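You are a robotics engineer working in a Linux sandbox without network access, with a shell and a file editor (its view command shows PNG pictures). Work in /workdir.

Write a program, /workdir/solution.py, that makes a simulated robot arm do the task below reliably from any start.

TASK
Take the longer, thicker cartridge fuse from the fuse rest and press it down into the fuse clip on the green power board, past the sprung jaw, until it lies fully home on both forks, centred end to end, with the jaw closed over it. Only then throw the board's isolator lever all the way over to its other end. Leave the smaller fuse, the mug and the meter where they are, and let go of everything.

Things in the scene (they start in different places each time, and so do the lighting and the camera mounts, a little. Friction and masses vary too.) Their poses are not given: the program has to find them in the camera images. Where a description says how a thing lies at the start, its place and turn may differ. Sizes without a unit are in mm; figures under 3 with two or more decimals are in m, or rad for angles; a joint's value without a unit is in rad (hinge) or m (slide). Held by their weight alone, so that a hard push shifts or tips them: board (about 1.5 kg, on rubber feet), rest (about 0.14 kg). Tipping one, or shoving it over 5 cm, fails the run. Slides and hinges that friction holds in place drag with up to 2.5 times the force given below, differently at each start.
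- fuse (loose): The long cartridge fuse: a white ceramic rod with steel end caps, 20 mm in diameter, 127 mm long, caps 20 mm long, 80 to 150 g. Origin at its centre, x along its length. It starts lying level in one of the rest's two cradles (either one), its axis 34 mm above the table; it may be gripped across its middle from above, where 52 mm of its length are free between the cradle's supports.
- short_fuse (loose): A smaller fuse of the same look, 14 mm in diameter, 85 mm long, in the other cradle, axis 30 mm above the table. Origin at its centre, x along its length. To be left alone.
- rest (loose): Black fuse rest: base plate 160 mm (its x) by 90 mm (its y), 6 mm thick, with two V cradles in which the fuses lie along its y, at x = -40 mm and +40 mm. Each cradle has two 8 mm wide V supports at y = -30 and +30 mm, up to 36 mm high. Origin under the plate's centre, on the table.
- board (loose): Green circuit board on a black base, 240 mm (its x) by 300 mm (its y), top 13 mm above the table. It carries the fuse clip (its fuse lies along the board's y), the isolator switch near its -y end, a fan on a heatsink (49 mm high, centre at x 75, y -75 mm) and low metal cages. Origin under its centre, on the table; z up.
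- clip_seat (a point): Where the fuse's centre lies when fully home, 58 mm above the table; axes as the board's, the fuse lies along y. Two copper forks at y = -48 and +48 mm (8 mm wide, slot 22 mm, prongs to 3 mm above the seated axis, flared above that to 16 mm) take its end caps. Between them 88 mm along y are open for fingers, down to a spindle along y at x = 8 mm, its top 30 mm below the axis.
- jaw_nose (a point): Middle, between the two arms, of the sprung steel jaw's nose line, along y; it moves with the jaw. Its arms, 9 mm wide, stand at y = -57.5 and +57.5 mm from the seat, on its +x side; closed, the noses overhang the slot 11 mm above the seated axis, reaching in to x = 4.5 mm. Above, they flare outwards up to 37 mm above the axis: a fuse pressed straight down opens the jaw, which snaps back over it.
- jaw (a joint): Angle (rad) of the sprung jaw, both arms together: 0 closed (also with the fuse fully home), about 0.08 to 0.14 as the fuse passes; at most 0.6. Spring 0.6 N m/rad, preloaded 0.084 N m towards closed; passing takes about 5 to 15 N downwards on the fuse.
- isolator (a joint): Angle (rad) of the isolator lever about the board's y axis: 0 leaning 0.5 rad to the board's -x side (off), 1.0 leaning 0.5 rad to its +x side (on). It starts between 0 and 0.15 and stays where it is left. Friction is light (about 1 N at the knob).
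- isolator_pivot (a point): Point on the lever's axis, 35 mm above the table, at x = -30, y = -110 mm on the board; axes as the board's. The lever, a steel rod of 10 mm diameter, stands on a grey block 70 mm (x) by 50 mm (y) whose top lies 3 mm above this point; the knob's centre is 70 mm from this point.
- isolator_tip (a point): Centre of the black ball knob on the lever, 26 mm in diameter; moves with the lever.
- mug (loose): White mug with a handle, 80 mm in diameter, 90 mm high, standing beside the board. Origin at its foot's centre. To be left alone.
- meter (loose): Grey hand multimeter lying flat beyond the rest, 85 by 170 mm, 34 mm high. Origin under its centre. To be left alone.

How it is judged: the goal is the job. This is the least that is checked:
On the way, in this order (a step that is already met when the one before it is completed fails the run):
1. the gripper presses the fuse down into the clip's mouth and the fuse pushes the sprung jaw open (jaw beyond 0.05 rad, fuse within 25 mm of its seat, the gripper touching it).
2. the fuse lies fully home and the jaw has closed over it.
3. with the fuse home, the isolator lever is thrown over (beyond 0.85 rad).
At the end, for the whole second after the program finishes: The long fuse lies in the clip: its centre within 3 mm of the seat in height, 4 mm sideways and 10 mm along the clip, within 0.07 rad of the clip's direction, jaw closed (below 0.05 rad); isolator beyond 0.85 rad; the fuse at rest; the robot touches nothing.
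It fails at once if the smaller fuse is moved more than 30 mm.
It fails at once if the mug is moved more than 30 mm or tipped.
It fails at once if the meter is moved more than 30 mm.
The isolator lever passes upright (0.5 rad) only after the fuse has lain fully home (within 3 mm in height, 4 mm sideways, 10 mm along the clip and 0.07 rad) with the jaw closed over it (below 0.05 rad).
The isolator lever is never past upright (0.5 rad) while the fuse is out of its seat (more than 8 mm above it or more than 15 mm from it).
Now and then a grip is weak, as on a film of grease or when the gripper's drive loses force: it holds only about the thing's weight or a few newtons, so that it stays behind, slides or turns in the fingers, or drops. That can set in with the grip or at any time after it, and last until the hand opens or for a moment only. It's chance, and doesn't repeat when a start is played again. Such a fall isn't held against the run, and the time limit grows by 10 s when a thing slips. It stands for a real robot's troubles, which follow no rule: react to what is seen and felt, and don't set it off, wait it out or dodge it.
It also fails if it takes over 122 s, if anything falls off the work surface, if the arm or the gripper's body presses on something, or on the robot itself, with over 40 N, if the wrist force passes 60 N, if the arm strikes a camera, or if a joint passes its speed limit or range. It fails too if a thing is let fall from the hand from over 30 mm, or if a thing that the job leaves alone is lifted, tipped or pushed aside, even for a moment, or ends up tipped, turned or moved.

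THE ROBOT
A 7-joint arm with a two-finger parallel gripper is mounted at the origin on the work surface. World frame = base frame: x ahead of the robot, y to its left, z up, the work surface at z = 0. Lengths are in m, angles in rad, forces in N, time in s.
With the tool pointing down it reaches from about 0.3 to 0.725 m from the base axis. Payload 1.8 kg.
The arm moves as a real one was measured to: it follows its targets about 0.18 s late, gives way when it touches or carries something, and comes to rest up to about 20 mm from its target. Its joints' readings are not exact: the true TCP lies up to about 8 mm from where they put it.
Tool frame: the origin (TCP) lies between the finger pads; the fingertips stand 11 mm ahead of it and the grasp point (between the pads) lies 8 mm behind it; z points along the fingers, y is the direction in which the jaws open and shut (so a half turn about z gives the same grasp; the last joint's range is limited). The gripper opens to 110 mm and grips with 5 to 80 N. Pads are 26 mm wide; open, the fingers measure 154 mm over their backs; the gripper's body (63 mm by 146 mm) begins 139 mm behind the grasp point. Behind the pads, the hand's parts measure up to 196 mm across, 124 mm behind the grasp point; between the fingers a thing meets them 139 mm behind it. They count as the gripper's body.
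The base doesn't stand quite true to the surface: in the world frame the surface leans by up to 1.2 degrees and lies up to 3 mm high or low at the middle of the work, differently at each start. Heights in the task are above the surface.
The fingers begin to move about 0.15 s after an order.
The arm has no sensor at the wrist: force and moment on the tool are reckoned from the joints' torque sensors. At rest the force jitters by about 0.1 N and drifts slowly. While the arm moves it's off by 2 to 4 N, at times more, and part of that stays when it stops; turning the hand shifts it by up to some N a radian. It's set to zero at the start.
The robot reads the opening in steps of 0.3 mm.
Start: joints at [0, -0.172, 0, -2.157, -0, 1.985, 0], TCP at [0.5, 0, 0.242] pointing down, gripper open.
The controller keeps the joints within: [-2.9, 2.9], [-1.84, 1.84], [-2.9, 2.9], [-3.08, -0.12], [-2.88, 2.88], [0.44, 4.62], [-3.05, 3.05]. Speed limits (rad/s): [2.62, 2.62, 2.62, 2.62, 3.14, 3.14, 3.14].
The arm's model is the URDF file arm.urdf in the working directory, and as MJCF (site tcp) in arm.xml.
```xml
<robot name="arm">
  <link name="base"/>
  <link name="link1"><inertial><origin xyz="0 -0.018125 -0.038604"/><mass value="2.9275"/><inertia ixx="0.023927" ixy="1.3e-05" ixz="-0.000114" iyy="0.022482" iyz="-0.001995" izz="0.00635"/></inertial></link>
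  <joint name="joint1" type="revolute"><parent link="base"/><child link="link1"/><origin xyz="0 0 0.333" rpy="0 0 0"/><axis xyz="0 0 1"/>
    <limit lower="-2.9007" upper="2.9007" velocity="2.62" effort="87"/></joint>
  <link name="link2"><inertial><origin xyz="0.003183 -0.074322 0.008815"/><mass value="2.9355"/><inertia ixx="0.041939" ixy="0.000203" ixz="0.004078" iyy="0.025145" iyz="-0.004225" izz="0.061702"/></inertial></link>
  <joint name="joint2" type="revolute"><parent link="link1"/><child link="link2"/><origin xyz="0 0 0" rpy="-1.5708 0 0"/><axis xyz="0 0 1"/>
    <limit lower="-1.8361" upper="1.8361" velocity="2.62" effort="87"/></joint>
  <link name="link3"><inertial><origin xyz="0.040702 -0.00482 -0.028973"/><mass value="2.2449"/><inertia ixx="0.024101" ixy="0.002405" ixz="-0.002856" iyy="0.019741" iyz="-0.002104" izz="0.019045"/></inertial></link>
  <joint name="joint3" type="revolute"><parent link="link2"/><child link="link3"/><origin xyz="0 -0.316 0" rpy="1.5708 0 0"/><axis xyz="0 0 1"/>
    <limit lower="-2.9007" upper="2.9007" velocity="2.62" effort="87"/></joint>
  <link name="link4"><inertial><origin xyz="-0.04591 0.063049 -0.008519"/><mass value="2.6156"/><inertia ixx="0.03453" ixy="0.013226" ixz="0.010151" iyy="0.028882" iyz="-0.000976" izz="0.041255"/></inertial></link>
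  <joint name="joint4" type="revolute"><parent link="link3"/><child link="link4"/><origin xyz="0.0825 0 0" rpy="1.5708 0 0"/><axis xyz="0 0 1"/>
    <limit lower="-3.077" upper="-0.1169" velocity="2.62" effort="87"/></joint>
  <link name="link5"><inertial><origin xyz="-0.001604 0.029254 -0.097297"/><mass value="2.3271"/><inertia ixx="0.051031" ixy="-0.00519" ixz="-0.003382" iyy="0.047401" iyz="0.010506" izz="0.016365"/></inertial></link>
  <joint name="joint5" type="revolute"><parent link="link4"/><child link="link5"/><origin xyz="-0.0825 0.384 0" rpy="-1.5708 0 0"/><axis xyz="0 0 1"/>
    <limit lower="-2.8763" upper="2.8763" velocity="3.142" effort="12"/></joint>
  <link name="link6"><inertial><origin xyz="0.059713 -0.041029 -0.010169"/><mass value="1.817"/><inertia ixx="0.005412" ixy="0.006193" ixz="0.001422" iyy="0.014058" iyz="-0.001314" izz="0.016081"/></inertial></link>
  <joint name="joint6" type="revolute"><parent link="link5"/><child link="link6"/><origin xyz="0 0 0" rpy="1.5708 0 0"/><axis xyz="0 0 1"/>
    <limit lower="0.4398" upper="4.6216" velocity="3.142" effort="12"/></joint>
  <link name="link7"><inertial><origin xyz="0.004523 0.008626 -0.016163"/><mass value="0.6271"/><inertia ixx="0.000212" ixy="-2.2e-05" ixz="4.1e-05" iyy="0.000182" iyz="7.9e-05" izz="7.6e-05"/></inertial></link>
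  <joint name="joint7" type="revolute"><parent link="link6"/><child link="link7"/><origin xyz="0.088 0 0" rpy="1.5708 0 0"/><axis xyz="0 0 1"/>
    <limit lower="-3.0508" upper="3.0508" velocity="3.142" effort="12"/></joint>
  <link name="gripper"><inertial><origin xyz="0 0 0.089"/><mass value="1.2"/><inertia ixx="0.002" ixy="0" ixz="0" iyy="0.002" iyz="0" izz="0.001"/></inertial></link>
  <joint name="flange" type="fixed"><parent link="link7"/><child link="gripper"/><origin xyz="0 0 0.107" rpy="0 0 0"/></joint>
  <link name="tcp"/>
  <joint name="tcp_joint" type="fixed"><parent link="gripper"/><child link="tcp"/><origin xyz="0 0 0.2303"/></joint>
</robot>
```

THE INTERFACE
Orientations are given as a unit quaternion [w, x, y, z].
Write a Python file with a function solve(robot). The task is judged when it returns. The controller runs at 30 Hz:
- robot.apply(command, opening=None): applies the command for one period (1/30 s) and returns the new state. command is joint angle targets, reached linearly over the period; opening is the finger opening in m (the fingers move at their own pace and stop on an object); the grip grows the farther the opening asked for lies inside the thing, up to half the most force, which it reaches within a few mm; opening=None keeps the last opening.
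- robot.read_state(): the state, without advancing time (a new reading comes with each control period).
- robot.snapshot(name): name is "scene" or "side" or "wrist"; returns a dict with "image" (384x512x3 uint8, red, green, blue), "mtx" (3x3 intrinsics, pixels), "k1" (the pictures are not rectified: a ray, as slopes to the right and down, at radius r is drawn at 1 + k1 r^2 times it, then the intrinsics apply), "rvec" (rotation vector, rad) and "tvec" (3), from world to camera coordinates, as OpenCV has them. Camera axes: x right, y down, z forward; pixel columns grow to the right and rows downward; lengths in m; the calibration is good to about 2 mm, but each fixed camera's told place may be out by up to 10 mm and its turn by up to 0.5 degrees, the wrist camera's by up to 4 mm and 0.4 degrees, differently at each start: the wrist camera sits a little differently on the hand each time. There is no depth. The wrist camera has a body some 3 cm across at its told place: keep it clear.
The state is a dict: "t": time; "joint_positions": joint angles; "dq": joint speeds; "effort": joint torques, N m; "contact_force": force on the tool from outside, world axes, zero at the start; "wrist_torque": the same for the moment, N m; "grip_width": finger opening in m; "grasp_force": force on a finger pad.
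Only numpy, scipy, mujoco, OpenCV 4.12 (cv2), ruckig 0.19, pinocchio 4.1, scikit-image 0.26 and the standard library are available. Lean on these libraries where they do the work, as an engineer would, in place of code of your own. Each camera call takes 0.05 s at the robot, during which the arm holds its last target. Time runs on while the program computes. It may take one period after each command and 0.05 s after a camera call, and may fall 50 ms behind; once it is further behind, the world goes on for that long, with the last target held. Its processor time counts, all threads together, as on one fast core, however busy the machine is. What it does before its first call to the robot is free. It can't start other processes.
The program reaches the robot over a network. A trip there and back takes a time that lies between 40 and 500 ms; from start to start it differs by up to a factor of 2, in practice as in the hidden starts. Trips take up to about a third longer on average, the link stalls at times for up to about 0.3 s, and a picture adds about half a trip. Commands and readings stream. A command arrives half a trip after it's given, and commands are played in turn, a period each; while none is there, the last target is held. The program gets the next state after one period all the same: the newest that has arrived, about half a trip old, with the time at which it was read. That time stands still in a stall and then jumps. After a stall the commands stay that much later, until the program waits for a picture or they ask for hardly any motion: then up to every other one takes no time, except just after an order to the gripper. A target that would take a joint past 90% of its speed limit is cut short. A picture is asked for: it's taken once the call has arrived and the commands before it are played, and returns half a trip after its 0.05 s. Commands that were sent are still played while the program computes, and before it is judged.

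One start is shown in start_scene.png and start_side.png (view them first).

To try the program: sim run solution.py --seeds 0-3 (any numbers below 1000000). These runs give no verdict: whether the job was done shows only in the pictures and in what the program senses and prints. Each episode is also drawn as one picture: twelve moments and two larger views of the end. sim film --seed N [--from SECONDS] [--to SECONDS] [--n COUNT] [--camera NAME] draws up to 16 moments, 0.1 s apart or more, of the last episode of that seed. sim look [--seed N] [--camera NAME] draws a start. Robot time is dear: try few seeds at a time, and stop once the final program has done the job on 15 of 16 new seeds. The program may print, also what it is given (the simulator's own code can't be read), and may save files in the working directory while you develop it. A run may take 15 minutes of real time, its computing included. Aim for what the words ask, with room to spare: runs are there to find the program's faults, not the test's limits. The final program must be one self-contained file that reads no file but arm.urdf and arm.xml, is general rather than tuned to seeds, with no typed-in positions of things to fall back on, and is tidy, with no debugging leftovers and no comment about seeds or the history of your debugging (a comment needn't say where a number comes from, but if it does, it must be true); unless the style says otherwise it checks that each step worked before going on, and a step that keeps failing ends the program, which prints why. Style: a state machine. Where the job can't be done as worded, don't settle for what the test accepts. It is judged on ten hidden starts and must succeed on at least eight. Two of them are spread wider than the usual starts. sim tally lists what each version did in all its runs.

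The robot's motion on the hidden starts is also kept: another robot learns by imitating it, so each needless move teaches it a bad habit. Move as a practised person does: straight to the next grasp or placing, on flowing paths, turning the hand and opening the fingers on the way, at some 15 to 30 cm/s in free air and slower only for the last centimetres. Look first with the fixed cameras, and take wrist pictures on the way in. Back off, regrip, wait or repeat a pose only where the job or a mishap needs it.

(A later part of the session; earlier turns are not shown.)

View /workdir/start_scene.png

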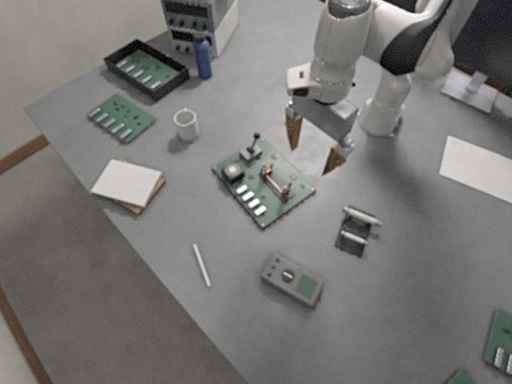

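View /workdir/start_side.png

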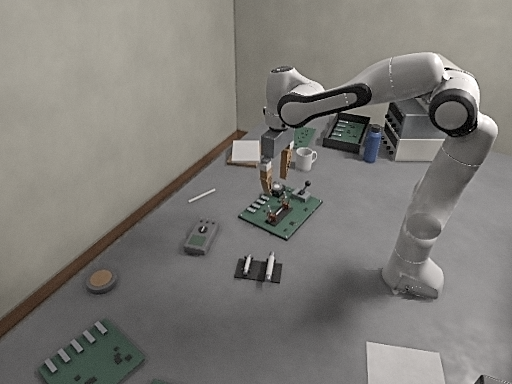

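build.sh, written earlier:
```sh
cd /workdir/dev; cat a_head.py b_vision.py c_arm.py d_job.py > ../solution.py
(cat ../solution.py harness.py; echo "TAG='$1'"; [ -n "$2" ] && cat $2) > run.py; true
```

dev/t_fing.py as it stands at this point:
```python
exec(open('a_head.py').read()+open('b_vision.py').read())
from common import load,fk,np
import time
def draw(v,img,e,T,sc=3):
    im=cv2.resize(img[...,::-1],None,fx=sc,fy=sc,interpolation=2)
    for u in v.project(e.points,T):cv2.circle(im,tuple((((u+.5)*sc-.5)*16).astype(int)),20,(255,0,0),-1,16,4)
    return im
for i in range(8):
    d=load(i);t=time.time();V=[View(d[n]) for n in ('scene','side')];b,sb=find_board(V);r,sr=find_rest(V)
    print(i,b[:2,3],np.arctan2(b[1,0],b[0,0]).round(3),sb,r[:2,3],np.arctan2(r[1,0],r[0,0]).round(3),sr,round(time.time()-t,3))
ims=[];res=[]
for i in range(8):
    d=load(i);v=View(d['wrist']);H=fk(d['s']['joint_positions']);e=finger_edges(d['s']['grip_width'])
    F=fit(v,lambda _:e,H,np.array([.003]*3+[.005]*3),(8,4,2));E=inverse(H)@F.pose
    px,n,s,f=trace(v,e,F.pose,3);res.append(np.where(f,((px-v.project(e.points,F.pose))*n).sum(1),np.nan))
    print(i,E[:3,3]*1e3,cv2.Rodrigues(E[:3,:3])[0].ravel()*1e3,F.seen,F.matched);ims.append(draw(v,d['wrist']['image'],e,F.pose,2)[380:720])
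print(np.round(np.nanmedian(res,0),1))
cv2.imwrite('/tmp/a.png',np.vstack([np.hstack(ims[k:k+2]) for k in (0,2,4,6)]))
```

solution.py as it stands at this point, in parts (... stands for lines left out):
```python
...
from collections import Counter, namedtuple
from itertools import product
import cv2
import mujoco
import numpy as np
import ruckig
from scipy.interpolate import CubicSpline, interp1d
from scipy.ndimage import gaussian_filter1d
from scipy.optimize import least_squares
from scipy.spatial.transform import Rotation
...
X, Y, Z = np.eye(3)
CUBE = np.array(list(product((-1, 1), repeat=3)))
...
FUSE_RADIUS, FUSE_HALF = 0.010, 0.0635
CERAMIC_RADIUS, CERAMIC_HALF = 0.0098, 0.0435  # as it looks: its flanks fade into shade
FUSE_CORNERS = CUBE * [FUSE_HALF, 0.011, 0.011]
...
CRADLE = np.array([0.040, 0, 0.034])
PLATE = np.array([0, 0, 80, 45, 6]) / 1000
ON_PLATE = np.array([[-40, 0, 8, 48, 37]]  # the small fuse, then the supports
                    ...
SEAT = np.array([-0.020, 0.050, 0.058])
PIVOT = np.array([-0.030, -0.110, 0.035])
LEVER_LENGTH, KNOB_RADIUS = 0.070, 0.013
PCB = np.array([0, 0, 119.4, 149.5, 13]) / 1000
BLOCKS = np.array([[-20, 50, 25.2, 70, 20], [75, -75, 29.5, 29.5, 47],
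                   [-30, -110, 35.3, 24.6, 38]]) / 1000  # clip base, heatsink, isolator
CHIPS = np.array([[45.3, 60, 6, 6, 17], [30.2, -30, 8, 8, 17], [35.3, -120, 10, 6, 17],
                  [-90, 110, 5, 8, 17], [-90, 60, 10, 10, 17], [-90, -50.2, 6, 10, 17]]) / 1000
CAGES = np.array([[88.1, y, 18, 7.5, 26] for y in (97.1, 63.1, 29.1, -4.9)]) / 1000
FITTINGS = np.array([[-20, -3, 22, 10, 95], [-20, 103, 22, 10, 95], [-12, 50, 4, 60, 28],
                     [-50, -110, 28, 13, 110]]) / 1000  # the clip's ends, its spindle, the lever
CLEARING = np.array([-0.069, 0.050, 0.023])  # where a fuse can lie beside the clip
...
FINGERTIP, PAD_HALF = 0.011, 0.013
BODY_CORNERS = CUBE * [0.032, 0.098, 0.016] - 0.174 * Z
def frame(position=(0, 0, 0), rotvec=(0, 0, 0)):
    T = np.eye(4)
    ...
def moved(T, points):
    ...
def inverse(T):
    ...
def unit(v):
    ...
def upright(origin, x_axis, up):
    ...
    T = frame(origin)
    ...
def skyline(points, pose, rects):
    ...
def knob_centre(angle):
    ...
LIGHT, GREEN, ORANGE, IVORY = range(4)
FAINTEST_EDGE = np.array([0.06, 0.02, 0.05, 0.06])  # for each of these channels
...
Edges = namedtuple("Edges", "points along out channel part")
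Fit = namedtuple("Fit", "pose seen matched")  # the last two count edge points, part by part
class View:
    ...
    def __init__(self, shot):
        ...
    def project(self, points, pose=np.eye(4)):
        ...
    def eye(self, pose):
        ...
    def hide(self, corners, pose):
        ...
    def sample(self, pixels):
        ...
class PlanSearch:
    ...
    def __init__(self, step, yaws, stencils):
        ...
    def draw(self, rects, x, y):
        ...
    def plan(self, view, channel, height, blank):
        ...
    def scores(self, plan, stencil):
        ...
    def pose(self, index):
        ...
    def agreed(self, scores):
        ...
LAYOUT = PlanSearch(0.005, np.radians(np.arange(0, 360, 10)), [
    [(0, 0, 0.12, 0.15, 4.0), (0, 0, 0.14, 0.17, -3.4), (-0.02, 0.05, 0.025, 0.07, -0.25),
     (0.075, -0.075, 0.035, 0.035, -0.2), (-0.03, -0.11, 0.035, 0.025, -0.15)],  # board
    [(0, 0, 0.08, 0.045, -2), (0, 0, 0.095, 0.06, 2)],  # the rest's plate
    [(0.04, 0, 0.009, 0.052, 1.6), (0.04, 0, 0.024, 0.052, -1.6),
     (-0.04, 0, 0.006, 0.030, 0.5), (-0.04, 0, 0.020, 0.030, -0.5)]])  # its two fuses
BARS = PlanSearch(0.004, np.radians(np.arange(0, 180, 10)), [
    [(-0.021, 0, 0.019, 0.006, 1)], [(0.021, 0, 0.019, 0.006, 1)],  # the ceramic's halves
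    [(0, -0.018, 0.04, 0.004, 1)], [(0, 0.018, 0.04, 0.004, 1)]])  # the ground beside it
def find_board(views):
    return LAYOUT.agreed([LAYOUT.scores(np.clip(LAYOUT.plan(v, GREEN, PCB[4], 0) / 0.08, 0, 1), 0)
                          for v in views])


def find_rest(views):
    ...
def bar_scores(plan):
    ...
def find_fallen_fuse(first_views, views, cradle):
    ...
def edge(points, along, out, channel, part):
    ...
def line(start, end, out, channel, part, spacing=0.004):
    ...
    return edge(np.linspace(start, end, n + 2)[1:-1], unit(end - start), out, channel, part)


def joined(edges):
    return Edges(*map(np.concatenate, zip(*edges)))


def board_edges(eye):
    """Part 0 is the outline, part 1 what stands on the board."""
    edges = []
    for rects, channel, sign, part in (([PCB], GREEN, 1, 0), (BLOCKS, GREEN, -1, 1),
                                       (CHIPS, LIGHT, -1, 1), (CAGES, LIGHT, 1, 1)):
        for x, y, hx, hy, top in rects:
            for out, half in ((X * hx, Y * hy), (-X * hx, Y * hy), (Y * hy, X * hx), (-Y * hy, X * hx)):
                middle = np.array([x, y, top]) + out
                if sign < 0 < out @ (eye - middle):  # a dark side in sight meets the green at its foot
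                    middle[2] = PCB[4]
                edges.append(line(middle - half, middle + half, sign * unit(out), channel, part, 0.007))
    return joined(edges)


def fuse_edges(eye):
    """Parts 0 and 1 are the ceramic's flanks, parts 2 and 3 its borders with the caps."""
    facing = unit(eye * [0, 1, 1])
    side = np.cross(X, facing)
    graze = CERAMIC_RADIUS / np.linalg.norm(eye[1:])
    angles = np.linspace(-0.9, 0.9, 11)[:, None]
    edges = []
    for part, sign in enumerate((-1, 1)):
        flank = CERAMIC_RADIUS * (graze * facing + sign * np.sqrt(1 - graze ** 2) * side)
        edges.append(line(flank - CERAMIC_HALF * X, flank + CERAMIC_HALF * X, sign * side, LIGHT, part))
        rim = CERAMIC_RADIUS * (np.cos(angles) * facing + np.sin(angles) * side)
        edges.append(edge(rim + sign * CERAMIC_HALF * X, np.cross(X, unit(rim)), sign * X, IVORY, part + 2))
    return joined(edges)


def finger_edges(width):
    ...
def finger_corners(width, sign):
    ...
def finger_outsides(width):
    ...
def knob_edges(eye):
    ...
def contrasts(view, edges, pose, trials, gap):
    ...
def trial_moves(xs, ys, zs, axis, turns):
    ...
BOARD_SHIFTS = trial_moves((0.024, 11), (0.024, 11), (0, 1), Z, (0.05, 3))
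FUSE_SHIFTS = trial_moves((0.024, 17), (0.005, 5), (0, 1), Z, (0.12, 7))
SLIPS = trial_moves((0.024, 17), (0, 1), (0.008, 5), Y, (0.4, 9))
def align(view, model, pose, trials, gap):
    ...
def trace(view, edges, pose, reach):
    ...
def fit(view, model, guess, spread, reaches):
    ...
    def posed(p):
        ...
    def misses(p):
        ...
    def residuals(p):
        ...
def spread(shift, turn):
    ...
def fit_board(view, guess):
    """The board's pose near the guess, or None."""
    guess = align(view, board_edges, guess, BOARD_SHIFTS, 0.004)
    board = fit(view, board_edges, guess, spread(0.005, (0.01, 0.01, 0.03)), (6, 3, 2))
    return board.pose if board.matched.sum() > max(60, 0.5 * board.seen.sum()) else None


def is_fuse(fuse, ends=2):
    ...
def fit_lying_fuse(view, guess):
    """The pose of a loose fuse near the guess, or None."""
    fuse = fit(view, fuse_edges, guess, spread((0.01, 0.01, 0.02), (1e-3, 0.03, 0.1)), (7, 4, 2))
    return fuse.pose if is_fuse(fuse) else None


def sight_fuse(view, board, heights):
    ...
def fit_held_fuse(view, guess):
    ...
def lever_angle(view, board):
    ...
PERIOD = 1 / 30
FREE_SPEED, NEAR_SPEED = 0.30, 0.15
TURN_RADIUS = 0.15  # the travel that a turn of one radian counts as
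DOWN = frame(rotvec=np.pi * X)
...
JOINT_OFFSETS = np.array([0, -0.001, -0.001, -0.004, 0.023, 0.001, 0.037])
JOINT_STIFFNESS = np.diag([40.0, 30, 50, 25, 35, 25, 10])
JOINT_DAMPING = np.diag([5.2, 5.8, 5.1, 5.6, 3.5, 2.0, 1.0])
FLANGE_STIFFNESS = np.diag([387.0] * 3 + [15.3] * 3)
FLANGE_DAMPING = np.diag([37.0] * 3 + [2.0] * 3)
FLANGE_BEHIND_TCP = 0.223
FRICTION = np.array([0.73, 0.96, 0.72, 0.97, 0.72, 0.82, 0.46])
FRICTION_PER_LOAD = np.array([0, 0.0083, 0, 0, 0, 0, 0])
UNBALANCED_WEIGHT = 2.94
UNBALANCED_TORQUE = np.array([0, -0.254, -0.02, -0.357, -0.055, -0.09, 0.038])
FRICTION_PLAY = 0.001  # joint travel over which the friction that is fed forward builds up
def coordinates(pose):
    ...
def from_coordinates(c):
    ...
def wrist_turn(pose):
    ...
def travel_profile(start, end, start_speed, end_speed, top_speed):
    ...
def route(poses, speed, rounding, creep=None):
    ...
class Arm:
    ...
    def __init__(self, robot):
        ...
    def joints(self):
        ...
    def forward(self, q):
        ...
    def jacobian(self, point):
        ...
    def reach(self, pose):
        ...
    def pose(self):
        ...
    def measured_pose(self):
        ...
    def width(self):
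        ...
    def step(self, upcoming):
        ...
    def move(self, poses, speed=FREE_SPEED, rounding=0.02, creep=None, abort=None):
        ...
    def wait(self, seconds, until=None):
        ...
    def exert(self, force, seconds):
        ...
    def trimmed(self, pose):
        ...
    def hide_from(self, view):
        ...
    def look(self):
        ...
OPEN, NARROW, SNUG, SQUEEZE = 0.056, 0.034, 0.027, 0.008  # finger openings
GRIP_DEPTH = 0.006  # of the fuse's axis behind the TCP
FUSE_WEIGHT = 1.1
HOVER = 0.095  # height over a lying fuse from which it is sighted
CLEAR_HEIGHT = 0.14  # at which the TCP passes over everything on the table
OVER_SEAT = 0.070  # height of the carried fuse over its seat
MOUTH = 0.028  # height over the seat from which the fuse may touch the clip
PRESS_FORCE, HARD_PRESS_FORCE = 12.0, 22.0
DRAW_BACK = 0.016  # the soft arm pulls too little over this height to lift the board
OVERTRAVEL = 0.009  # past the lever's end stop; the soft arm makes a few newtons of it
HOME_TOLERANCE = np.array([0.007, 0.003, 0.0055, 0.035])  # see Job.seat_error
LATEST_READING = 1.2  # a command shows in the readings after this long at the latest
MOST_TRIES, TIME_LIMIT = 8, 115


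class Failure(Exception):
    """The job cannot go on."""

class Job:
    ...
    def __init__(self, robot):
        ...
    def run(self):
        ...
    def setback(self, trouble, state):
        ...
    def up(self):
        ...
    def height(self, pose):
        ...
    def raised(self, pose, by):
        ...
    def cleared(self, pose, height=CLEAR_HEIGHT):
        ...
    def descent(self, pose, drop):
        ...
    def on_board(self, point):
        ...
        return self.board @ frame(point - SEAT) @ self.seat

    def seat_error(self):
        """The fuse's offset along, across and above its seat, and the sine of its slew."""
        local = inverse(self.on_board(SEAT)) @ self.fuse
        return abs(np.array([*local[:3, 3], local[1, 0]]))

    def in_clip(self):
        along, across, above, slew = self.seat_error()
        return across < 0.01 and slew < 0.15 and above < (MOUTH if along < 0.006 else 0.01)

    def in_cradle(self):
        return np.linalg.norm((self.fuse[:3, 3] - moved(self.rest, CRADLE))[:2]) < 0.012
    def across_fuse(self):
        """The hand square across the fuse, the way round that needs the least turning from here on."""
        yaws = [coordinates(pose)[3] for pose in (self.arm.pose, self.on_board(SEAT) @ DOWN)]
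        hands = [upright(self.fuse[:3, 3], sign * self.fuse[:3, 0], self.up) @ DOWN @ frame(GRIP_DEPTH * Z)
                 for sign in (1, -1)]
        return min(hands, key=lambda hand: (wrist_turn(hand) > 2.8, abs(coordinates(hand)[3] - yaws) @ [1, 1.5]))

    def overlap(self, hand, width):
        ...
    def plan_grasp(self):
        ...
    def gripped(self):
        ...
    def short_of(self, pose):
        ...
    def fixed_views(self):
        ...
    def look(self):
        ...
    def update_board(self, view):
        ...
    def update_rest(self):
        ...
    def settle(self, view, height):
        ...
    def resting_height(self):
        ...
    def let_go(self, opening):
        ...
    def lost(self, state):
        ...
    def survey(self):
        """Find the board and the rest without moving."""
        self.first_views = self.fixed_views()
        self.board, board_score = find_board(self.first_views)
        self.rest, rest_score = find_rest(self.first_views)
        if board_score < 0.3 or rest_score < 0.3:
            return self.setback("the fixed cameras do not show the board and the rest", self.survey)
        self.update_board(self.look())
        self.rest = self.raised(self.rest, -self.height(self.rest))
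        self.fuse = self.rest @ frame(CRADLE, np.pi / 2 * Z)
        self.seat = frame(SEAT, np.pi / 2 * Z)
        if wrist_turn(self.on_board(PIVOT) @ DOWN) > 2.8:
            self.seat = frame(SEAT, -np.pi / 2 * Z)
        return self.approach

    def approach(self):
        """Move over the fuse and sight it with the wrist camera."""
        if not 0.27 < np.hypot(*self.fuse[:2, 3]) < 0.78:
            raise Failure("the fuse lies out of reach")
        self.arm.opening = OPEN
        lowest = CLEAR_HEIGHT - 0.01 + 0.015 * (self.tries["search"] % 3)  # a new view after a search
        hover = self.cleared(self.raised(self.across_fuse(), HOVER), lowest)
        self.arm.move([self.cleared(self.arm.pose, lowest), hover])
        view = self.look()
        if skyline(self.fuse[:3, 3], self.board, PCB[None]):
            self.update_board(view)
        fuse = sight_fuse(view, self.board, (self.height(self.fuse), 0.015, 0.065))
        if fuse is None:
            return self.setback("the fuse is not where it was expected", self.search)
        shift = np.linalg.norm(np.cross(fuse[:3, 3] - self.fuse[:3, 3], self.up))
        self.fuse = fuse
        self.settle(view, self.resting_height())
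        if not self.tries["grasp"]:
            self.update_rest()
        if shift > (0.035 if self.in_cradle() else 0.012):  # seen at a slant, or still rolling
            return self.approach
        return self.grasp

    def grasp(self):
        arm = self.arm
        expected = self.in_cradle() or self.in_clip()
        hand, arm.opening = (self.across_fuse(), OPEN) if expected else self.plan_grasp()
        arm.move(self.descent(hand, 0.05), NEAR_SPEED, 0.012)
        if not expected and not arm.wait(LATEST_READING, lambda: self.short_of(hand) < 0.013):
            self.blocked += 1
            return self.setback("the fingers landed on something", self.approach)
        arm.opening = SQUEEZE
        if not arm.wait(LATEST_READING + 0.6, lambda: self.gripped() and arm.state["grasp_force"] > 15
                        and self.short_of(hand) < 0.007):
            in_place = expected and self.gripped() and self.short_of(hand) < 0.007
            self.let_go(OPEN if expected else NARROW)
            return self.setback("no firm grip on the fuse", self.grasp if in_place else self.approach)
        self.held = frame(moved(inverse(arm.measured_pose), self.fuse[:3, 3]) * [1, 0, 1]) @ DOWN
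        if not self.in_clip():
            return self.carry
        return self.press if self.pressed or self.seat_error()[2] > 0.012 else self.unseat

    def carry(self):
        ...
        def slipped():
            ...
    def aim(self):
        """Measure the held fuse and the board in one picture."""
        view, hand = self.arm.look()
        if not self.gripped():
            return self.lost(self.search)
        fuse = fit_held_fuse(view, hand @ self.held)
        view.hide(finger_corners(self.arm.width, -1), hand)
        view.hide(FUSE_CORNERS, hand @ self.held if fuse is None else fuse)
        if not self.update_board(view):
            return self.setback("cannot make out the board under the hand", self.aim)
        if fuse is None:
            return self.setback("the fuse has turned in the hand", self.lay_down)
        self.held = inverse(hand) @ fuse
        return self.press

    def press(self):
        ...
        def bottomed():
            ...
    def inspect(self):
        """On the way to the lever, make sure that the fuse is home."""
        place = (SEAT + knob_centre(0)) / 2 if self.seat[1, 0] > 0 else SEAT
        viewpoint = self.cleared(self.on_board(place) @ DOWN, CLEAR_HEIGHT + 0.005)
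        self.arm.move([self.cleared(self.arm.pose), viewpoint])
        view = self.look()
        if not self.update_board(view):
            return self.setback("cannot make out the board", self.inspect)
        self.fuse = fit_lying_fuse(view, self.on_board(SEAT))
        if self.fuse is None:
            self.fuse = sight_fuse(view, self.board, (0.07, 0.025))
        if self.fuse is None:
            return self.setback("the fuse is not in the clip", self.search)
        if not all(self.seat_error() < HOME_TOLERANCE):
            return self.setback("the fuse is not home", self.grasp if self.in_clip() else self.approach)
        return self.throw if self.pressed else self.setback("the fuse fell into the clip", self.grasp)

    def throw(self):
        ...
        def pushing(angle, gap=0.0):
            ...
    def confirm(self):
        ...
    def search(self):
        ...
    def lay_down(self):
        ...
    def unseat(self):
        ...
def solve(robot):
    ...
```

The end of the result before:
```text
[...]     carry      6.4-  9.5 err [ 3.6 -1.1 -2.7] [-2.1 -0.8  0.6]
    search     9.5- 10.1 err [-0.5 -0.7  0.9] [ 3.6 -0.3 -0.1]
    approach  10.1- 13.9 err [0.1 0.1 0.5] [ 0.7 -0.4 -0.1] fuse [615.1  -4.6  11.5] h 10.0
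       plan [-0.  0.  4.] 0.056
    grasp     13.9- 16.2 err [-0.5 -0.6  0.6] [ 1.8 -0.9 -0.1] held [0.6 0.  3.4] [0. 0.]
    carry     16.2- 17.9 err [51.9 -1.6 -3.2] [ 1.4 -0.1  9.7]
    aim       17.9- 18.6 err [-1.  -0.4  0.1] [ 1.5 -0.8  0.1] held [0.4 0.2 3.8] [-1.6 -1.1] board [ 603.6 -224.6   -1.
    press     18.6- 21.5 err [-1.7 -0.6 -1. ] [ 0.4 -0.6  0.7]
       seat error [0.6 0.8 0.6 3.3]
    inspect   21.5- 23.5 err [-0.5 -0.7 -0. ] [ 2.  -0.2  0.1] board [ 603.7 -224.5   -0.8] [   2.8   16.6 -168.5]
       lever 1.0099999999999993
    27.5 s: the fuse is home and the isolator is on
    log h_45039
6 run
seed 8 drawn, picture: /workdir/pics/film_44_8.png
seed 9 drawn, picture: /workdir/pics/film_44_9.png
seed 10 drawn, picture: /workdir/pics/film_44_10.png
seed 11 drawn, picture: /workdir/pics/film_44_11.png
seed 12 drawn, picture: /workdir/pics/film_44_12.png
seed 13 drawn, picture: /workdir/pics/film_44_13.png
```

```bash
cd /workdir/dev; python - <<'E'
s=open('d_job.py').read()
s=s.replace("        return self.press if self.pressed or self.seat_error()[2] > 0.012 else self.unseat","        return self.unseat if self.is_home() and not self.pressed else self.press")
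s=s.replace("        if not all(self.seat_error() < HOME_TOLERANCE):","        if not self.is_home():")
s=s.replace("    def in_clip(self):","    def is_home(self):\n        return all(self.seat_error() < HOME_TOLERANCE)\n\n    def in_clip(self):")
s=s.replace('''        if fuse is None:
            return self.setback("the fuse has turned in the hand", self.lay_down)
        self.held = inverse(hand) @ fuse
''','''        if fuse is not None:
            self.held = inverse(hand) @ fuse
        elif not self.tries["lay_down"]:  # once gripped afresh, it is taken to lie as it was gripped
            return self.setback("the fuse has turned in the hand", self.lay_down)
''')
open('d_job.py','w').write(s)
E
sh build.sh i; cat > t_m.py <<'E'
exec(open('replay.py').read());import glob;np.set_printoptions(precision=0)
_f=fit;last={}
def fit(*a):
    r=_f(*a);last[getattr(a[1],'__name__')]=r;return r
_c=contrasts;cs=[]
def contrasts(*a):
    r=_c(*a);cs.append(r.max());return r
seen=set()
for f in sorted(glob.glob('data/[bch]_*.pkl')):
    if f[7:] in seen:continue
    seen.add(f[7:]);d,j=job(f);S=d['shots'];V=[View(S[0][2]),View(S[1][2])];o='%s b %.2f r %.2f'%(f[5:],find_board(V)[1],find_rest(V)[1])
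    for k,e in enumerate(d['ev'][:14]):
        if e[0] not in('approach','aim','inspect','confirm') or (e[0]=='approach' and k>1):continue
        at(d,j,k)
        if e[0]=='aim':
            v,h=j.arm.look();fit_held_fuse(v,h@j.held);o+=' |held %s'%last['fuse_edges'].matched
        v=j.look()
        if e[0]=='approach':ok=sight_fuse(v,j.board,(.034,));o+=' |cradle %s %s'%(ok is not None,last['fuse_edges'].matched);continue
        j.update_board(v);r=last['board_edges'];o+=' B%.2f'%(r.matched.sum()/r.seen.sum())
        if e[0]=='inspect':fit_lying_fuse(v,j.on_board(SEAT));o+=' |seat %s'%last['fuse_edges'].matched
        if e[0]=='confirm':cs.clear();lever_angle(v,j.board);o+=' |knob %.2f'%max(cs)
    print(o)
E
OMP_NUM_THREADS=1 python t_m.py; cd ..; awk 'length>110{print FILENAME": "FNR": "length}' solution.py; wc -l solution.py; sed -n 1,75p solution.py
```

```text
b_45916.pkl b 0.76 r 1.15 |cradle True [23. 19. 11. 11.] |held [12.  6.  0. 11.] B0.83 B0.76 |seat [23. 23. 11. 11.] B0.86 |knob 0.80
b_48171.pkl b 0.74 r 1.14 |cradle True [23. 23. 10. 11.] |held [14.  6.  1. 11.] B0.84 B0.76 |seat [23. 23. 10. 11.] B0.83 |knob 0.75
c_45039.pkl b 0.69 r 1.22 |cradle True [23. 23. 11. 11.] |held [10.  6.  0. 11.] B0.83 B0.79 |seat [23. 23.  9. 11.] B0.82 |knob 0.83
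c_47771.pkl b 0.65 r 1.07 |cradle True [23. 23.  9. 11.] |held [7. 6. 0. 9.] B0.81 B0.72 |seat [23. 23. 11. 11.] B0.85 |knob 0.93
c_48056.pkl b 0.56 r 1.00 |cradle True [23. 20. 11. 11.] |held [13.  6.  0. 11.] B0.86 B0.75 |seat [23. 16. 11.  9.] B0.80 |knob 0.89
c_48370.pkl b 0.41 r 0.95 |cradle True [23. 22.  9. 11.] |held [10.  6.  0.  9.] B0.87 B0.73 |seat [23. 17. 11. 11.] B0.85 |knob 0.88
c_49520.pkl b 0.74 r 1.25 |cradle True [23. 23. 11. 11.] |held [10.  6.  1. 11.] B0.84 B0.78 |seat [23. 23. 11. 11.] B0.82 |knob 0.80
c_49875.pkl b 0.63 r 0.85 |cradle True [23. 23. 11. 11.]
c_50576.pkl b 0.67 r 0.83 |cradle True [23. 23. 11. 10.] |held [14.  6.  0. 11.] B0.87 B0.79 |seat [23. 23. 11.  7.] B0.84 |knob 0.83
c_52436.pkl b 0.55 r 1.01 |cradle True [23. 23. 11. 11.] |held [15.  6.  0. 11.] B0.83 B0.70 |seat [23. 23. 11. 11.] B0.83 |knob 0.97
solution.py: 733: 113
1020 solution.py
"""Fit the long cartridge fuse into the board's clip, then throw the isolator.

The fixed cameras find the board and the rest. Wrist pictures, fitted with edge models of the
fingers, the fuse and the board, give the exact poses relative to the hand. The arm's sag, friction
and lag are fed forward, because its readings come back too late to steer by. `Job` is the state
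machine. Units are m, rad, N and s.
"""
from collections import Counter, namedtuple
from itertools import product

import cv2
import mujoco
import numpy as np
import ruckig
from scipy.interpolate import CubicSpline, interp1d
from scipy.ndimage import gaussian_filter1d
from scipy.optimize import least_squares
from scipy.spatial.transform import Rotation

cv2.setNumThreads(1)
X, Y, Z = np.eye(3)
CUBE = np.array(list(product((-1, 1), repeat=3)))

# The fuse: x along its length.
FUSE_RADIUS, FUSE_HALF = 0.010, 0.0635
CERAMIC_RADIUS, CERAMIC_HALF = 0.0098, 0.0435  # as it looks: its flanks fade into shade
FUSE_CORNERS = CUBE * [FUSE_HALF, 0.011, 0.011]

# The rest, its x taken towards the long fuse. Rectangles are (x, y, half x, half y, top's height).
CRADLE = np.array([0.040, 0, 0.034])
PLATE = np.array([0, 0, 80, 45, 6]) / 1000
ON_PLATE = np.array([[-40, 0, 8, 48, 37]]  # the small fuse, then the supports
                    + [[x, y, 17, 5, 36] for x in (-40, 40) for y in (-30, 30)]) / 1000

# The board, in its own frame.
SEAT = np.array([-0.020, 0.050, 0.058])
PIVOT = np.array([-0.030, -0.110, 0.035])
LEVER_LENGTH, KNOB_RADIUS = 0.070, 0.013
PCB = np.array([0, 0, 119.4, 149.5, 13]) / 1000
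BLOCKS = np.array([[-20, 50, 25.2, 70, 20], [75, -75, 29.5, 29.5, 47],
                   [-30, -110, 35.3, 24.6, 38]]) / 1000  # clip base, heatsink, isolator
CHIPS = np.array([[45.3, 60, 6, 6, 17], [30.2, -30, 8, 8, 17], [35.3, -120, 10, 6, 17],
                  [-90, 110, 5, 8, 17], [-90, 60, 10, 10, 17], [-90, -50.2, 6, 10, 17]]) / 1000
CAGES = np.array([[88.1, y, 18, 7.5, 26] for y in (97.1, 63.1, 29.1, -4.9)]) / 1000
FITTINGS = np.array([[-20, -3, 22, 10, 95], [-20, 103, 22, 10, 95], [-12, 50, 4, 60, 28],
                     [-50, -110, 28, 13, 110]]) / 1000  # the clip's ends, its spindle, the lever
CLEARING = np.array([-0.069, 0.050, 0.023])  # where a fuse can lie beside the clip

# The hand, in the tool frame.
FINGERTIP, PAD_HALF = 0.011, 0.013
BODY_CORNERS = CUBE * [0.032, 0.098, 0.016] - 0.174 * Z


# ---------------------------------------------------------------------------------------- geometry

def frame(position=(0, 0, 0), rotvec=(0, 0, 0)):
    T = np.eye(4)
    T[:3, :3] = cv2.Rodrigues(np.array(rotvec, float))[0]
    T[:3, 3] = np.ravel(position)
    return T


def moved(T, points):
    return np.asarray(points) @ T[:3, :3].T + T[:3, 3]


def inverse(T):
    return np.linalg.inv(T)


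def unit(v):
    return v / np.linalg.norm(v, axis=-1, keepdims=True)


def upright(origin, x_axis, up):
```

```bash
cd /workdir/dev; cat > t_b.py <<'E'
exec(open('replay.py').read());import glob
St=[(f,pickle.load(open(f,'rb'))) for f in sorted(glob.glob('data/s?.pkl')+glob.glob('data/c_*.pkl'))]
def marg(S):
    t=sum(np.array([cv2.dilate(l,np.ones((5,5),'u1')) for l in s]) for s in S)/2;k,r,c=np.unravel_index(t.argmax(),t.shape);u=t.copy();u[:,max(r-24,0):r+24,max(c-24,0):c+24]=0
    return '%.2f flip %.2f else %.2f'%(t.max(),t[(k+18)%36].max(),u.max())
for f,d in St:
    V=[View(x) for x in ([d['scene'],d['side']] if 'scene' in d else [d['shots'][0][2],d['shots'][1][2]])]
    print(f[5:12],*[marg([LAYOUT.scores(np.clip(LAYOUT.plan(v,GREEN,PCB[4],0)/g,0,1),0) for v in V])+' |' for g in (.08,.05)],'rest',marg([LAYOUT.scores(np.minimum(LAYOUT.plan(v,LIGHT,.006,1),1.1),1)+LAYOUT.scores(LAYOUT.plan(v,LIGHT,.034,1),2) for v in V]))
E
OMP_NUM_THREADS=1 python t_b.py
```

```text
c_45039 0.69 flip 0.43 else 0.39 | 0.67 flip 0.41 else 0.36 | rest 1.22 flip 1.02 else 0.33
c_47771 0.65 flip 0.42 else 0.35 | 0.68 flip 0.45 else 0.40 | rest 1.07 flip 0.89 else 0.43
c_48056 0.56 flip 0.38 else 0.33 | 0.62 flip 0.41 else 0.37 | rest 1.00 flip 0.86 else 0.33
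c_48370 0.41 flip 0.27 else 0.25 | 0.45 flip 0.30 else 0.26 | rest 0.95 flip 0.85 else 0.43
c_49520 0.74 flip 0.45 else 0.36 | 0.74 flip 0.45 else 0.37 | rest 1.25 flip 1.01 else 0.28
c_49875 0.63 flip 0.40 else 0.34 | 0.67 flip 0.45 else 0.39 | rest 0.85 flip 0.69 else 0.45
c_50576 0.67 flip 0.45 else 0.38 | 0.67 flip 0.46 else 0.40 | rest 0.83 flip 0.70 else 0.22
c_52436 0.55 flip 0.38 else 0.35 | 0.62 flip 0.42 else 0.40 | rest 1.01 flip 0.87 else 0.50
s0.pkl 0.74 flip 0.45 else 0.39 | 0.73 flip 0.45 else 0.37 | rest 1.14 flip 0.96 else 0.30
s1.pkl 0.76 flip 0.46 else 0.38 | 0.72 flip 0.46 else 0.39 | rest 1.15 flip 0.97 else 0.30
s2.pkl 0.72 flip 0.44 else 0.40 | 0.73 flip 0.46 else 0.41 | rest 1.36 flip 1.13 else 0.32
s3.pkl 0.73 flip 0.47 else 0.40 | 0.71 flip 0.48 else 0.40 | rest 1.02 flip 0.95 else 0.32
s4.pkl 0.59 flip 0.41 else 0.36 | 0.55 flip 0.41 else 0.37 | rest 0.75 flip 0.67 else 0.32
s5.pkl 0.77 flip 0.46 else 0.41 | 0.74 flip 0.46 else 0.39 | rest 1.27 flip 1.08 else 0.25
s6.pkl 0.63 flip 0.43 else 0.41 | 0.63 flip 0.43 else 0.41 | rest 1.06 flip 0.87 else 0.27
s7.pkl 0.73 flip 0.47 else 0.41 | 0.71 flip 0.51 else 0.40 | rest 1.22 flip 1.02 else 0.30
```

```bash
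cd /workdir/dev; python - <<'E'
s=open('d_job.py').read()
s=s.replace("board_score < 0.3 or","board_score < 0.2 or")
s=s.replace('''        return min(hands, key=lambda hand: (wrist_turn(hand) > 2.8, abs(coordinates(hand)[3] - yaws) @ [1, 1.5]))''','''        return min(hands, key=lambda hand: (wrist_turn(hand) > MOST_TURN,
                                            abs(coordinates(hand)[3] - yaws) @ [1, 1.5]))''').replace("@ DOWN) > 2.8:","@ DOWN) > MOST_TURN:")
s=s.replace("LATEST_READING = ","MOST_TURN = 2.8  # of the last joint\nLATEST_READING = ")
open('d_job.py','w').write(s)
s=open('b_vision.py').read().replace("PCB[4], 0) / 0.08","PCB[4], 0) / 0.06");open('b_vision.py','w').write(s)
E
cat > faults.py <<'E'
def fault(a, o):
    global OVERTRAVEL
    OVERTRAVEL = .009 if JOB[0].tries['throw'] else -.018
    return .0199 if CUR[0] == 'grasp' and JOB[0].tries['grasp'] == 1 and o == SQUEEZE else o
E
sh build.sh j faults.py; cd ..; sim run dev/run.py --seeds 15-15 | cut -c1-110; python -m pyflakes solution.py 2>&1 | head -3; sed -n 385,570p solution.py
```

```text
seed 15: ran (61.91 s, 0.97 s of it while the program computed)
  peaks (forces smoothed over 0.04 s; joint_speed as a share of its limit): {'wrist_N': 26.45, 'joint_speed': 
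  printed:
    survey     0.0-  2.0 err [-0. -0. -0.] [-0.   0.  -0.1] board [ 478.2 -178.9   -2.6] [  20.1   -1.6 -316.7
    approach   2.0-  4.5 err [-0.1 -0.3  0.3] [ 0.9 -1.  -2. ] fuse [559.5 155.9  38.4] h 34.0
    8.5 s: no firm grip on the fuse
    grasp      4.5-  8.5 err [-1.  -0.3  0.6] [ 0.9 -1.1  0.2]
    grasp      8.5-  9.6 err [-0.4 -0.8  0.6] [ 0.8 -0.9 -2.4] held [-0.6  0.  -6.6] [0. 0.]
    carry      9.6- 11.7 err [86.8 -1.8 -5.4] [  1.2  -0.5 -58.3]
    aim       11.7- 12.5 err [-0.2 -0.7  0.2] [ 2.4 -0.5 -0. ] held [21.8 -0.2  5.6] [   0.5 -174.5] board [ 4
    press     12.5- 16.1 err [ 3.6 -1.  16.3] [ 2.4  5.6 -0.7]
       seat error [ 20.1   6.7  13.  235.3]
       seat error [ 20.1   6.7  13.  235.3]
    18.2 s: the fuse is not home
    inspect   16.1- 18.2 err [-0.2 -0.8 -0.3] [1.  0.1 0.2] board [ 478.9 -181.8   -3.9] [  12.4    3.2 -315.7
    approach  18.2- 20.0 err [-0.5 -0.3  0.3] [ 1.6 -1.   0.6] fuse [ 476.3 -148.9   52.9] h 56.0
       plan [ 0.  0. -6.] 0.056
    grasp     20.0- 22.2 err [-0.7 -0.6  0.8] [ 1.1 -1.3 -0.3] held [ 0.2  0.  -6.8] [0. 0.]
    carry     22.2- 23.6 err [-16.9   8.6  -9.6] [  3.5 -38.  236.6]
    aim       23.6- 24.4 err [-0.4 -0.8  0.1] [ 2.5  0.  -3.4] held [20.1 -0.4  6.6] [  1.2 497.1] board [ 479
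    press     24.4- 29.9 err [ 3.   0.2 -3.4] [-2.5 -2.  -2.4]
       seat error [ 20.2   6.6  13.1 227.2]
       seat error [ 20.2   6.6  13.1 227.2]
    32.0 s: the fuse is not home
    inspect   29.9- 32.0 err [-0.6 -1.4 -0.4] [ 2.5 -1.2  0.5] board [ 478.8 -181.8   -3.9] [  12.5    1.2 -31
    approach  32.0- 33.9 err [-0.5 -0.1  0.3] [ 1.3 -0.9  0.6] fuse [ 475.9 -149.1   52.7] h 55.8
       plan [ 0.  0. -6.] 0.056
    grasp     33.9- 36.4 err [-0.8 -0.3  0.7] [ 0.7 -1.5 -0.4] held [ 0.3  0.  -6.6] [0. 0.]
    carry     36.4- 37.6 err [-18.3   8.5  -3.4] [  3.9 -38.2 246.4]
    aim       37.6- 38.4 err [-0.5 -0.8  0.5] [ 2.7 -0.2 -0.2] held [20.4 -0.4  3.9] [ -0.3 492.3] board [ 479
    press     38.4- 43.9 err [ 3.8  0.  -3.1] [-1.9 -0.2 -1.9]
       seat error [18.1  0.1  0.2  9.6]
       seat error [18.1  0.1  0.2  9.6]
    46.0 s: the fuse is not home
    inspect   43.9- 46.0 err [-1.  -1.1 -0.2] [ 2.4 -1.6  0. ] board [ 478.7 -181.5   -3.8] [  13.8    1.4 -31
    grasp     46.0- 48.5 err [-0.9 -1.   0.6] [ 2.7 -1.6 -0.1] held [-0.1  0.  -6.6] [0. 0.]
    press     48.5- 51.0 err [-1.5 -0.   0.3] [ 0.2 -1.7  0.1]
       seat error [0.7 0.6 1.4 4.8]
    inspect   51.0- 53.0 err [-0.4 -0.9 -0.5] [ 1.  -0.3  0.2] board [ 478.8 -181.7   -3.9] [  11.     0.8 -31
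    throw     53.0- 56.2 err [ -0.7 -13.9  43.6] [10.3  1.3  0.1]
       lever 0.7299999999999996
    57.1 s: the lever is not all the way over
    confirm   56.2- 57.1 err [-1.3 -0.6 -0.7] [ 2.  -0.7  0.5] board [ 478.7 -181.6   -4.3] [  14.5    3.  -31
    throw     57.1- 59.5 err [-0.   3.4 40.4] [12.3  2.5  0.3]
       lever 0.9899999999999994
    60.3 s: the fuse is home and the isolator is on
    confirm   59.5- 60.3 err [-0.4 -0.7 -0.1] [1.9 0.8 0.7] board [ 478.6 -181.7   -4.4] [  11.7    0.9 -316.3
    log j_47771
seed 15 drawn, picture: /workdir/pics/film_45_15.png
1 run
def is_fuse(fuse, ends=2):
    """Whether a fit found the ceramic's flanks and this many of its ends."""
    return (fuse.matched[:2].sum() > max(9, ends * 0.27 * fuse.seen[:2].sum())
            and (fuse.matched[2:] >= np.maximum(3, 0.4 * fuse.seen[2:])).sum() >= ends)


def fit_lying_fuse(view, guess):
    """The pose of a loose fuse near the guess, or None."""
    fuse = fit(view, fuse_edges, guess, spread((0.01, 0.01, 0.02), (1e-3, 0.03, 0.1)), (7, 4, 2))
    return fuse.pose if is_fuse(fuse) else None


def sight_fuse(view, board, heights):
    """The long fuse's pose, looked for all over a wrist picture at about these heights, or None."""
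    for height in heights:
        scores = bar_scores(BARS.plan(view, LIGHT, height, 1))
        for _ in range(3):
            index = np.unravel_index(scores.argmax(), scores.shape)
            if scores[index] < 0.08:
                break
            scores[:, max(index[1] - 8, 0):index[1] + 9, max(index[2] - 8, 0):index[2] + 9] = 0
            guess = align(view, fuse_edges, BARS.pose(index) @ frame(height * Z), FUSE_SHIFTS, 0.003)
            fuse = fit_lying_fuse(view, guess)
            if fuse is not None and -0.01 < moved(inverse(board), fuse[:3, 3])[2] < 0.11:
                return fuse
    return None


def fit_held_fuse(view, guess):
    """The fuse's pose between the pads, where it may have slid or turned, or None."""
    fuse = fit(view, fuse_edges, guess, spread((0.003, 5e-4, 0.001), (1e-3, 0.015, 0.005)), (5, 3, 2))
    if not is_fuse(fuse, 1):
        guess = align(view, fuse_edges, guess, SLIPS, 0.002)
        fuse = fit(view, fuse_edges, guess, spread((0.005, 5e-4, 0.005), (1e-3, 0.1, 0.005)), (5, 3, 2))
    return fuse.pose if is_fuse(fuse, 1) else None


def lever_angle(view, board):
    """The isolator's angle, read from where its black knob is, or None."""
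    angles = np.arange(-0.1, 1.11, 0.01)
    matches = []
    for angle in angles:
        knob = board @ frame(knob_centre(angle))
        matches.append(contrasts(view, knob_edges(view.eye(knob)), knob, np.eye(4)[None], 0.002)[0])
    return angles[np.argmax(matches)] if max(matches) > 0.25 else None


# --------------------------------------------------------------------------------------------- arm

PERIOD = 1 / 30
FREE_SPEED, NEAR_SPEED = 0.30, 0.15
TURN_RADIUS = 0.15  # the travel that a turn of one radian counts as
DOWN = frame(rotvec=np.pi * X)

# The arm as measured in free air: its readings' errors and its servo's spring, damper and load.
JOINT_OFFSETS = np.array([0, -0.001, -0.001, -0.004, 0.023, 0.001, 0.037])
JOINT_STIFFNESS = np.diag([40.0, 30, 50, 25, 35, 25, 10])
JOINT_DAMPING = np.diag([5.2, 5.8, 5.1, 5.6, 3.5, 2.0, 1.0])
FLANGE_STIFFNESS = np.diag([387.0] * 3 + [15.3] * 3)
FLANGE_DAMPING = np.diag([37.0] * 3 + [2.0] * 3)
FLANGE_BEHIND_TCP = 0.223
FRICTION = np.array([0.73, 0.96, 0.72, 0.97, 0.72, 0.82, 0.46])
FRICTION_PER_LOAD = np.array([0, 0.0083, 0, 0, 0, 0, 0])
UNBALANCED_WEIGHT = 2.94
UNBALANCED_TORQUE = np.array([0, -0.254, -0.02, -0.357, -0.055, -0.09, 0.038])
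FRICTION_PLAY = 0.001  # joint travel over which the friction that is fed forward builds up


def coordinates(pose):
    """A hand pose as position, yaw, pitch and roll, with the yaw that the last joint can reach."""
    yaw, pitch, roll = Rotation.from_matrix((pose @ DOWN)[:3, :3]).as_euler("ZYX")
    bearing = np.arctan2(pose[1, 3], pose[0, 3])
    return np.array([*pose[:3, 3], bearing + (yaw - bearing + np.pi) % (2 * np.pi) - np.pi, pitch, roll])


def from_coordinates(c):
    return frame(c[:3], Rotation.from_euler("ZYX", c[3:]).as_rotvec()) @ DOWN


def wrist_turn(pose):
    """About how far the last joint is from the middle of its range at this hand pose."""
    return abs(coordinates(pose)[3] - np.arctan2(pose[1, 3], pose[0, 3]))


def travel_profile(start, end, start_speed, end_speed, top_speed):
    """Jerk-limited distances along a path, one for each control period."""
    problem, trajectory = ruckig.InputParameter(1), ruckig.Trajectory(1)
    problem.current_position, problem.target_position = [start], [end]
    problem.current_velocity, problem.target_velocity = [start_speed], [end_speed]
    problem.max_velocity, problem.max_acceleration, problem.max_jerk = [top_speed], [0.8], [3.0]
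    ruckig.Ruckig(1).calculate(problem, trajectory)
    times = np.linspace(0, trajectory.duration, int(trajectory.duration / PERIOD) + 2)[1:]
    return [trajectory.at_time(t)[0][0] for t in times]


def route(poses, speed, rounding, creep=None):
    """Hand coordinates, period by period, on a path that rounds the corners between the poses.

    `creep` is the length and the speed of a slow last stretch.
    """
    corners = np.array([coordinates(p) for p in poses])
    legs = np.linalg.norm(np.diff(corners, axis=0) * ([1] * 3 + [TURN_RADIUS] * 3), axis=1) + 1e-6
    stations, n = np.concatenate([[0], np.cumsum(legs)]), 400
    length = stations[-1]
    distances = np.linspace(0, length, n)
    points = np.pad(interp1d(stations, corners, axis=0)(distances), ((n, n), (0, 0)), "reflect",
                    reflect_type="odd")
    points = gaussian_filter1d(points, n * min(rounding / length, 0.2), axis=0)[n:-n]
    path = CubicSpline(distances, points)
    if creep is None or length < creep[0] + 0.015:
        return path([0] + travel_profile(0, length, 0, 0, creep[1] if creep else speed))
    return path([0] + travel_profile(0, length - creep[0], 0, creep[1], speed)
                + travel_profile(length - creep[0], length, creep[1], 0, creep[1]))


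class Arm:
    """Streams joint targets, offset so that the soft arm ends up at the pose that is wanted."""

    def __init__(self, robot):
        self.robot = robot
        self.model = mujoco.MjModel.from_xml_path("arm.xml")
        self.data = mujoco.MjData(self.model)
        self.state = robot.read_state()
        self.q = self.q_before = self.joints()  # where the arm is meant to be
        self.sliding = np.zeros(7)  # the share of each joint's friction that is fed forward
        self.force = np.zeros(3)  # what the hand is to exert, on top of carrying itself
        self.opening = None
        self.mount = None  # the wrist camera's told pose on the hand
        self.mount_error = np.eye(4)

    def joints(self):
        return np.array(self.state["joint_positions"]) + JOINT_OFFSETS

    def forward(self, q):
        self.data.qpos[:] = q
        mujoco.mj_kinematics(self.model, self.data)
        mujoco.mj_comPos(self.model, self.data)
        pose = frame(self.data.site_xpos[0])
        pose[:3, :3] = self.data.site_xmat[0].reshape(3, 3)
        return pose

    def jacobian(self, point):
        jacobian = np.zeros((6, 7))
        mujoco.mj_jac(self.model, self.data, jacobian[:3], jacobian[3:], np.array(point),
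                      self.model.site_bodyid[0])
        return jacobian

    def reach(self, pose):
        """The joint angles for a nearby pose; the upper arm's twist stays as it is."""
        q, free = self.q.copy(), [0, 1, 3, 4, 5, 6]
        for _ in range(3):
            now = self.forward(q)
            error = np.concatenate([pose[:3, 3] - now[:3, 3],
                                    Rotation.from_matrix(pose[:3, :3] @ now[:3, :3].T).as_rotvec()])
            jacobian = self.jacobian(now[:3, 3])[:, free]
            q[free] += jacobian.T @ np.linalg.solve(jacobian @ jacobian.T + 1e-4 * np.eye(6), error)
        return np.clip(q, self.model.jnt_range[:, 0] + 0.08, self.model.jnt_range[:, 1] - 0.08)

    @property
    def pose(self):
        return self.forward(self.q)

    @property
    def measured_pose(self):
        return self.forward(self.joints())

    @property
    def width(self):
        return self.state["grip_width"]

    def step(self, upcoming):
        """One control period. It runs a period behind the plan, to know the motion on both sides."""
        q, before = self.q, self.q_before
        self.q, self.q_before = upcoming, q
        velocity = (upcoming - before) / (2 * PERIOD)
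        acceleration = (upcoming - 2 * q + before) / PERIOD ** 2
        self.sliding = np.clip(self.sliding + np.clip((upcoming - q) / FRICTION_PLAY, -0.6, 0.6), -1, 1)
        pose = self.forward(q)
        mujoco.mj_forward(self.model, self.data)
        tool = self.jacobian(pose[:3, 3])
        flange = self.jacobian(moved(pose, -FLANGE_BEHIND_TCP * Z))
        torque = np.zeros(7)
        mujoco.mj_mulM(self.model, self.data, torque, acceleration)
        torque += (JOINT_DAMPING + flange.T @ FLANGE_DAMPING @ flange) @ velocity
        torque += (FRICTION + FRICTION_PER_LOAD * abs(self.data.qfrc_bias)) * self.sliding
        torque += UNBALANCED_TORQUE + UNBALANCED_WEIGHT * flange[2] + tool[:3].T @ self.force
```

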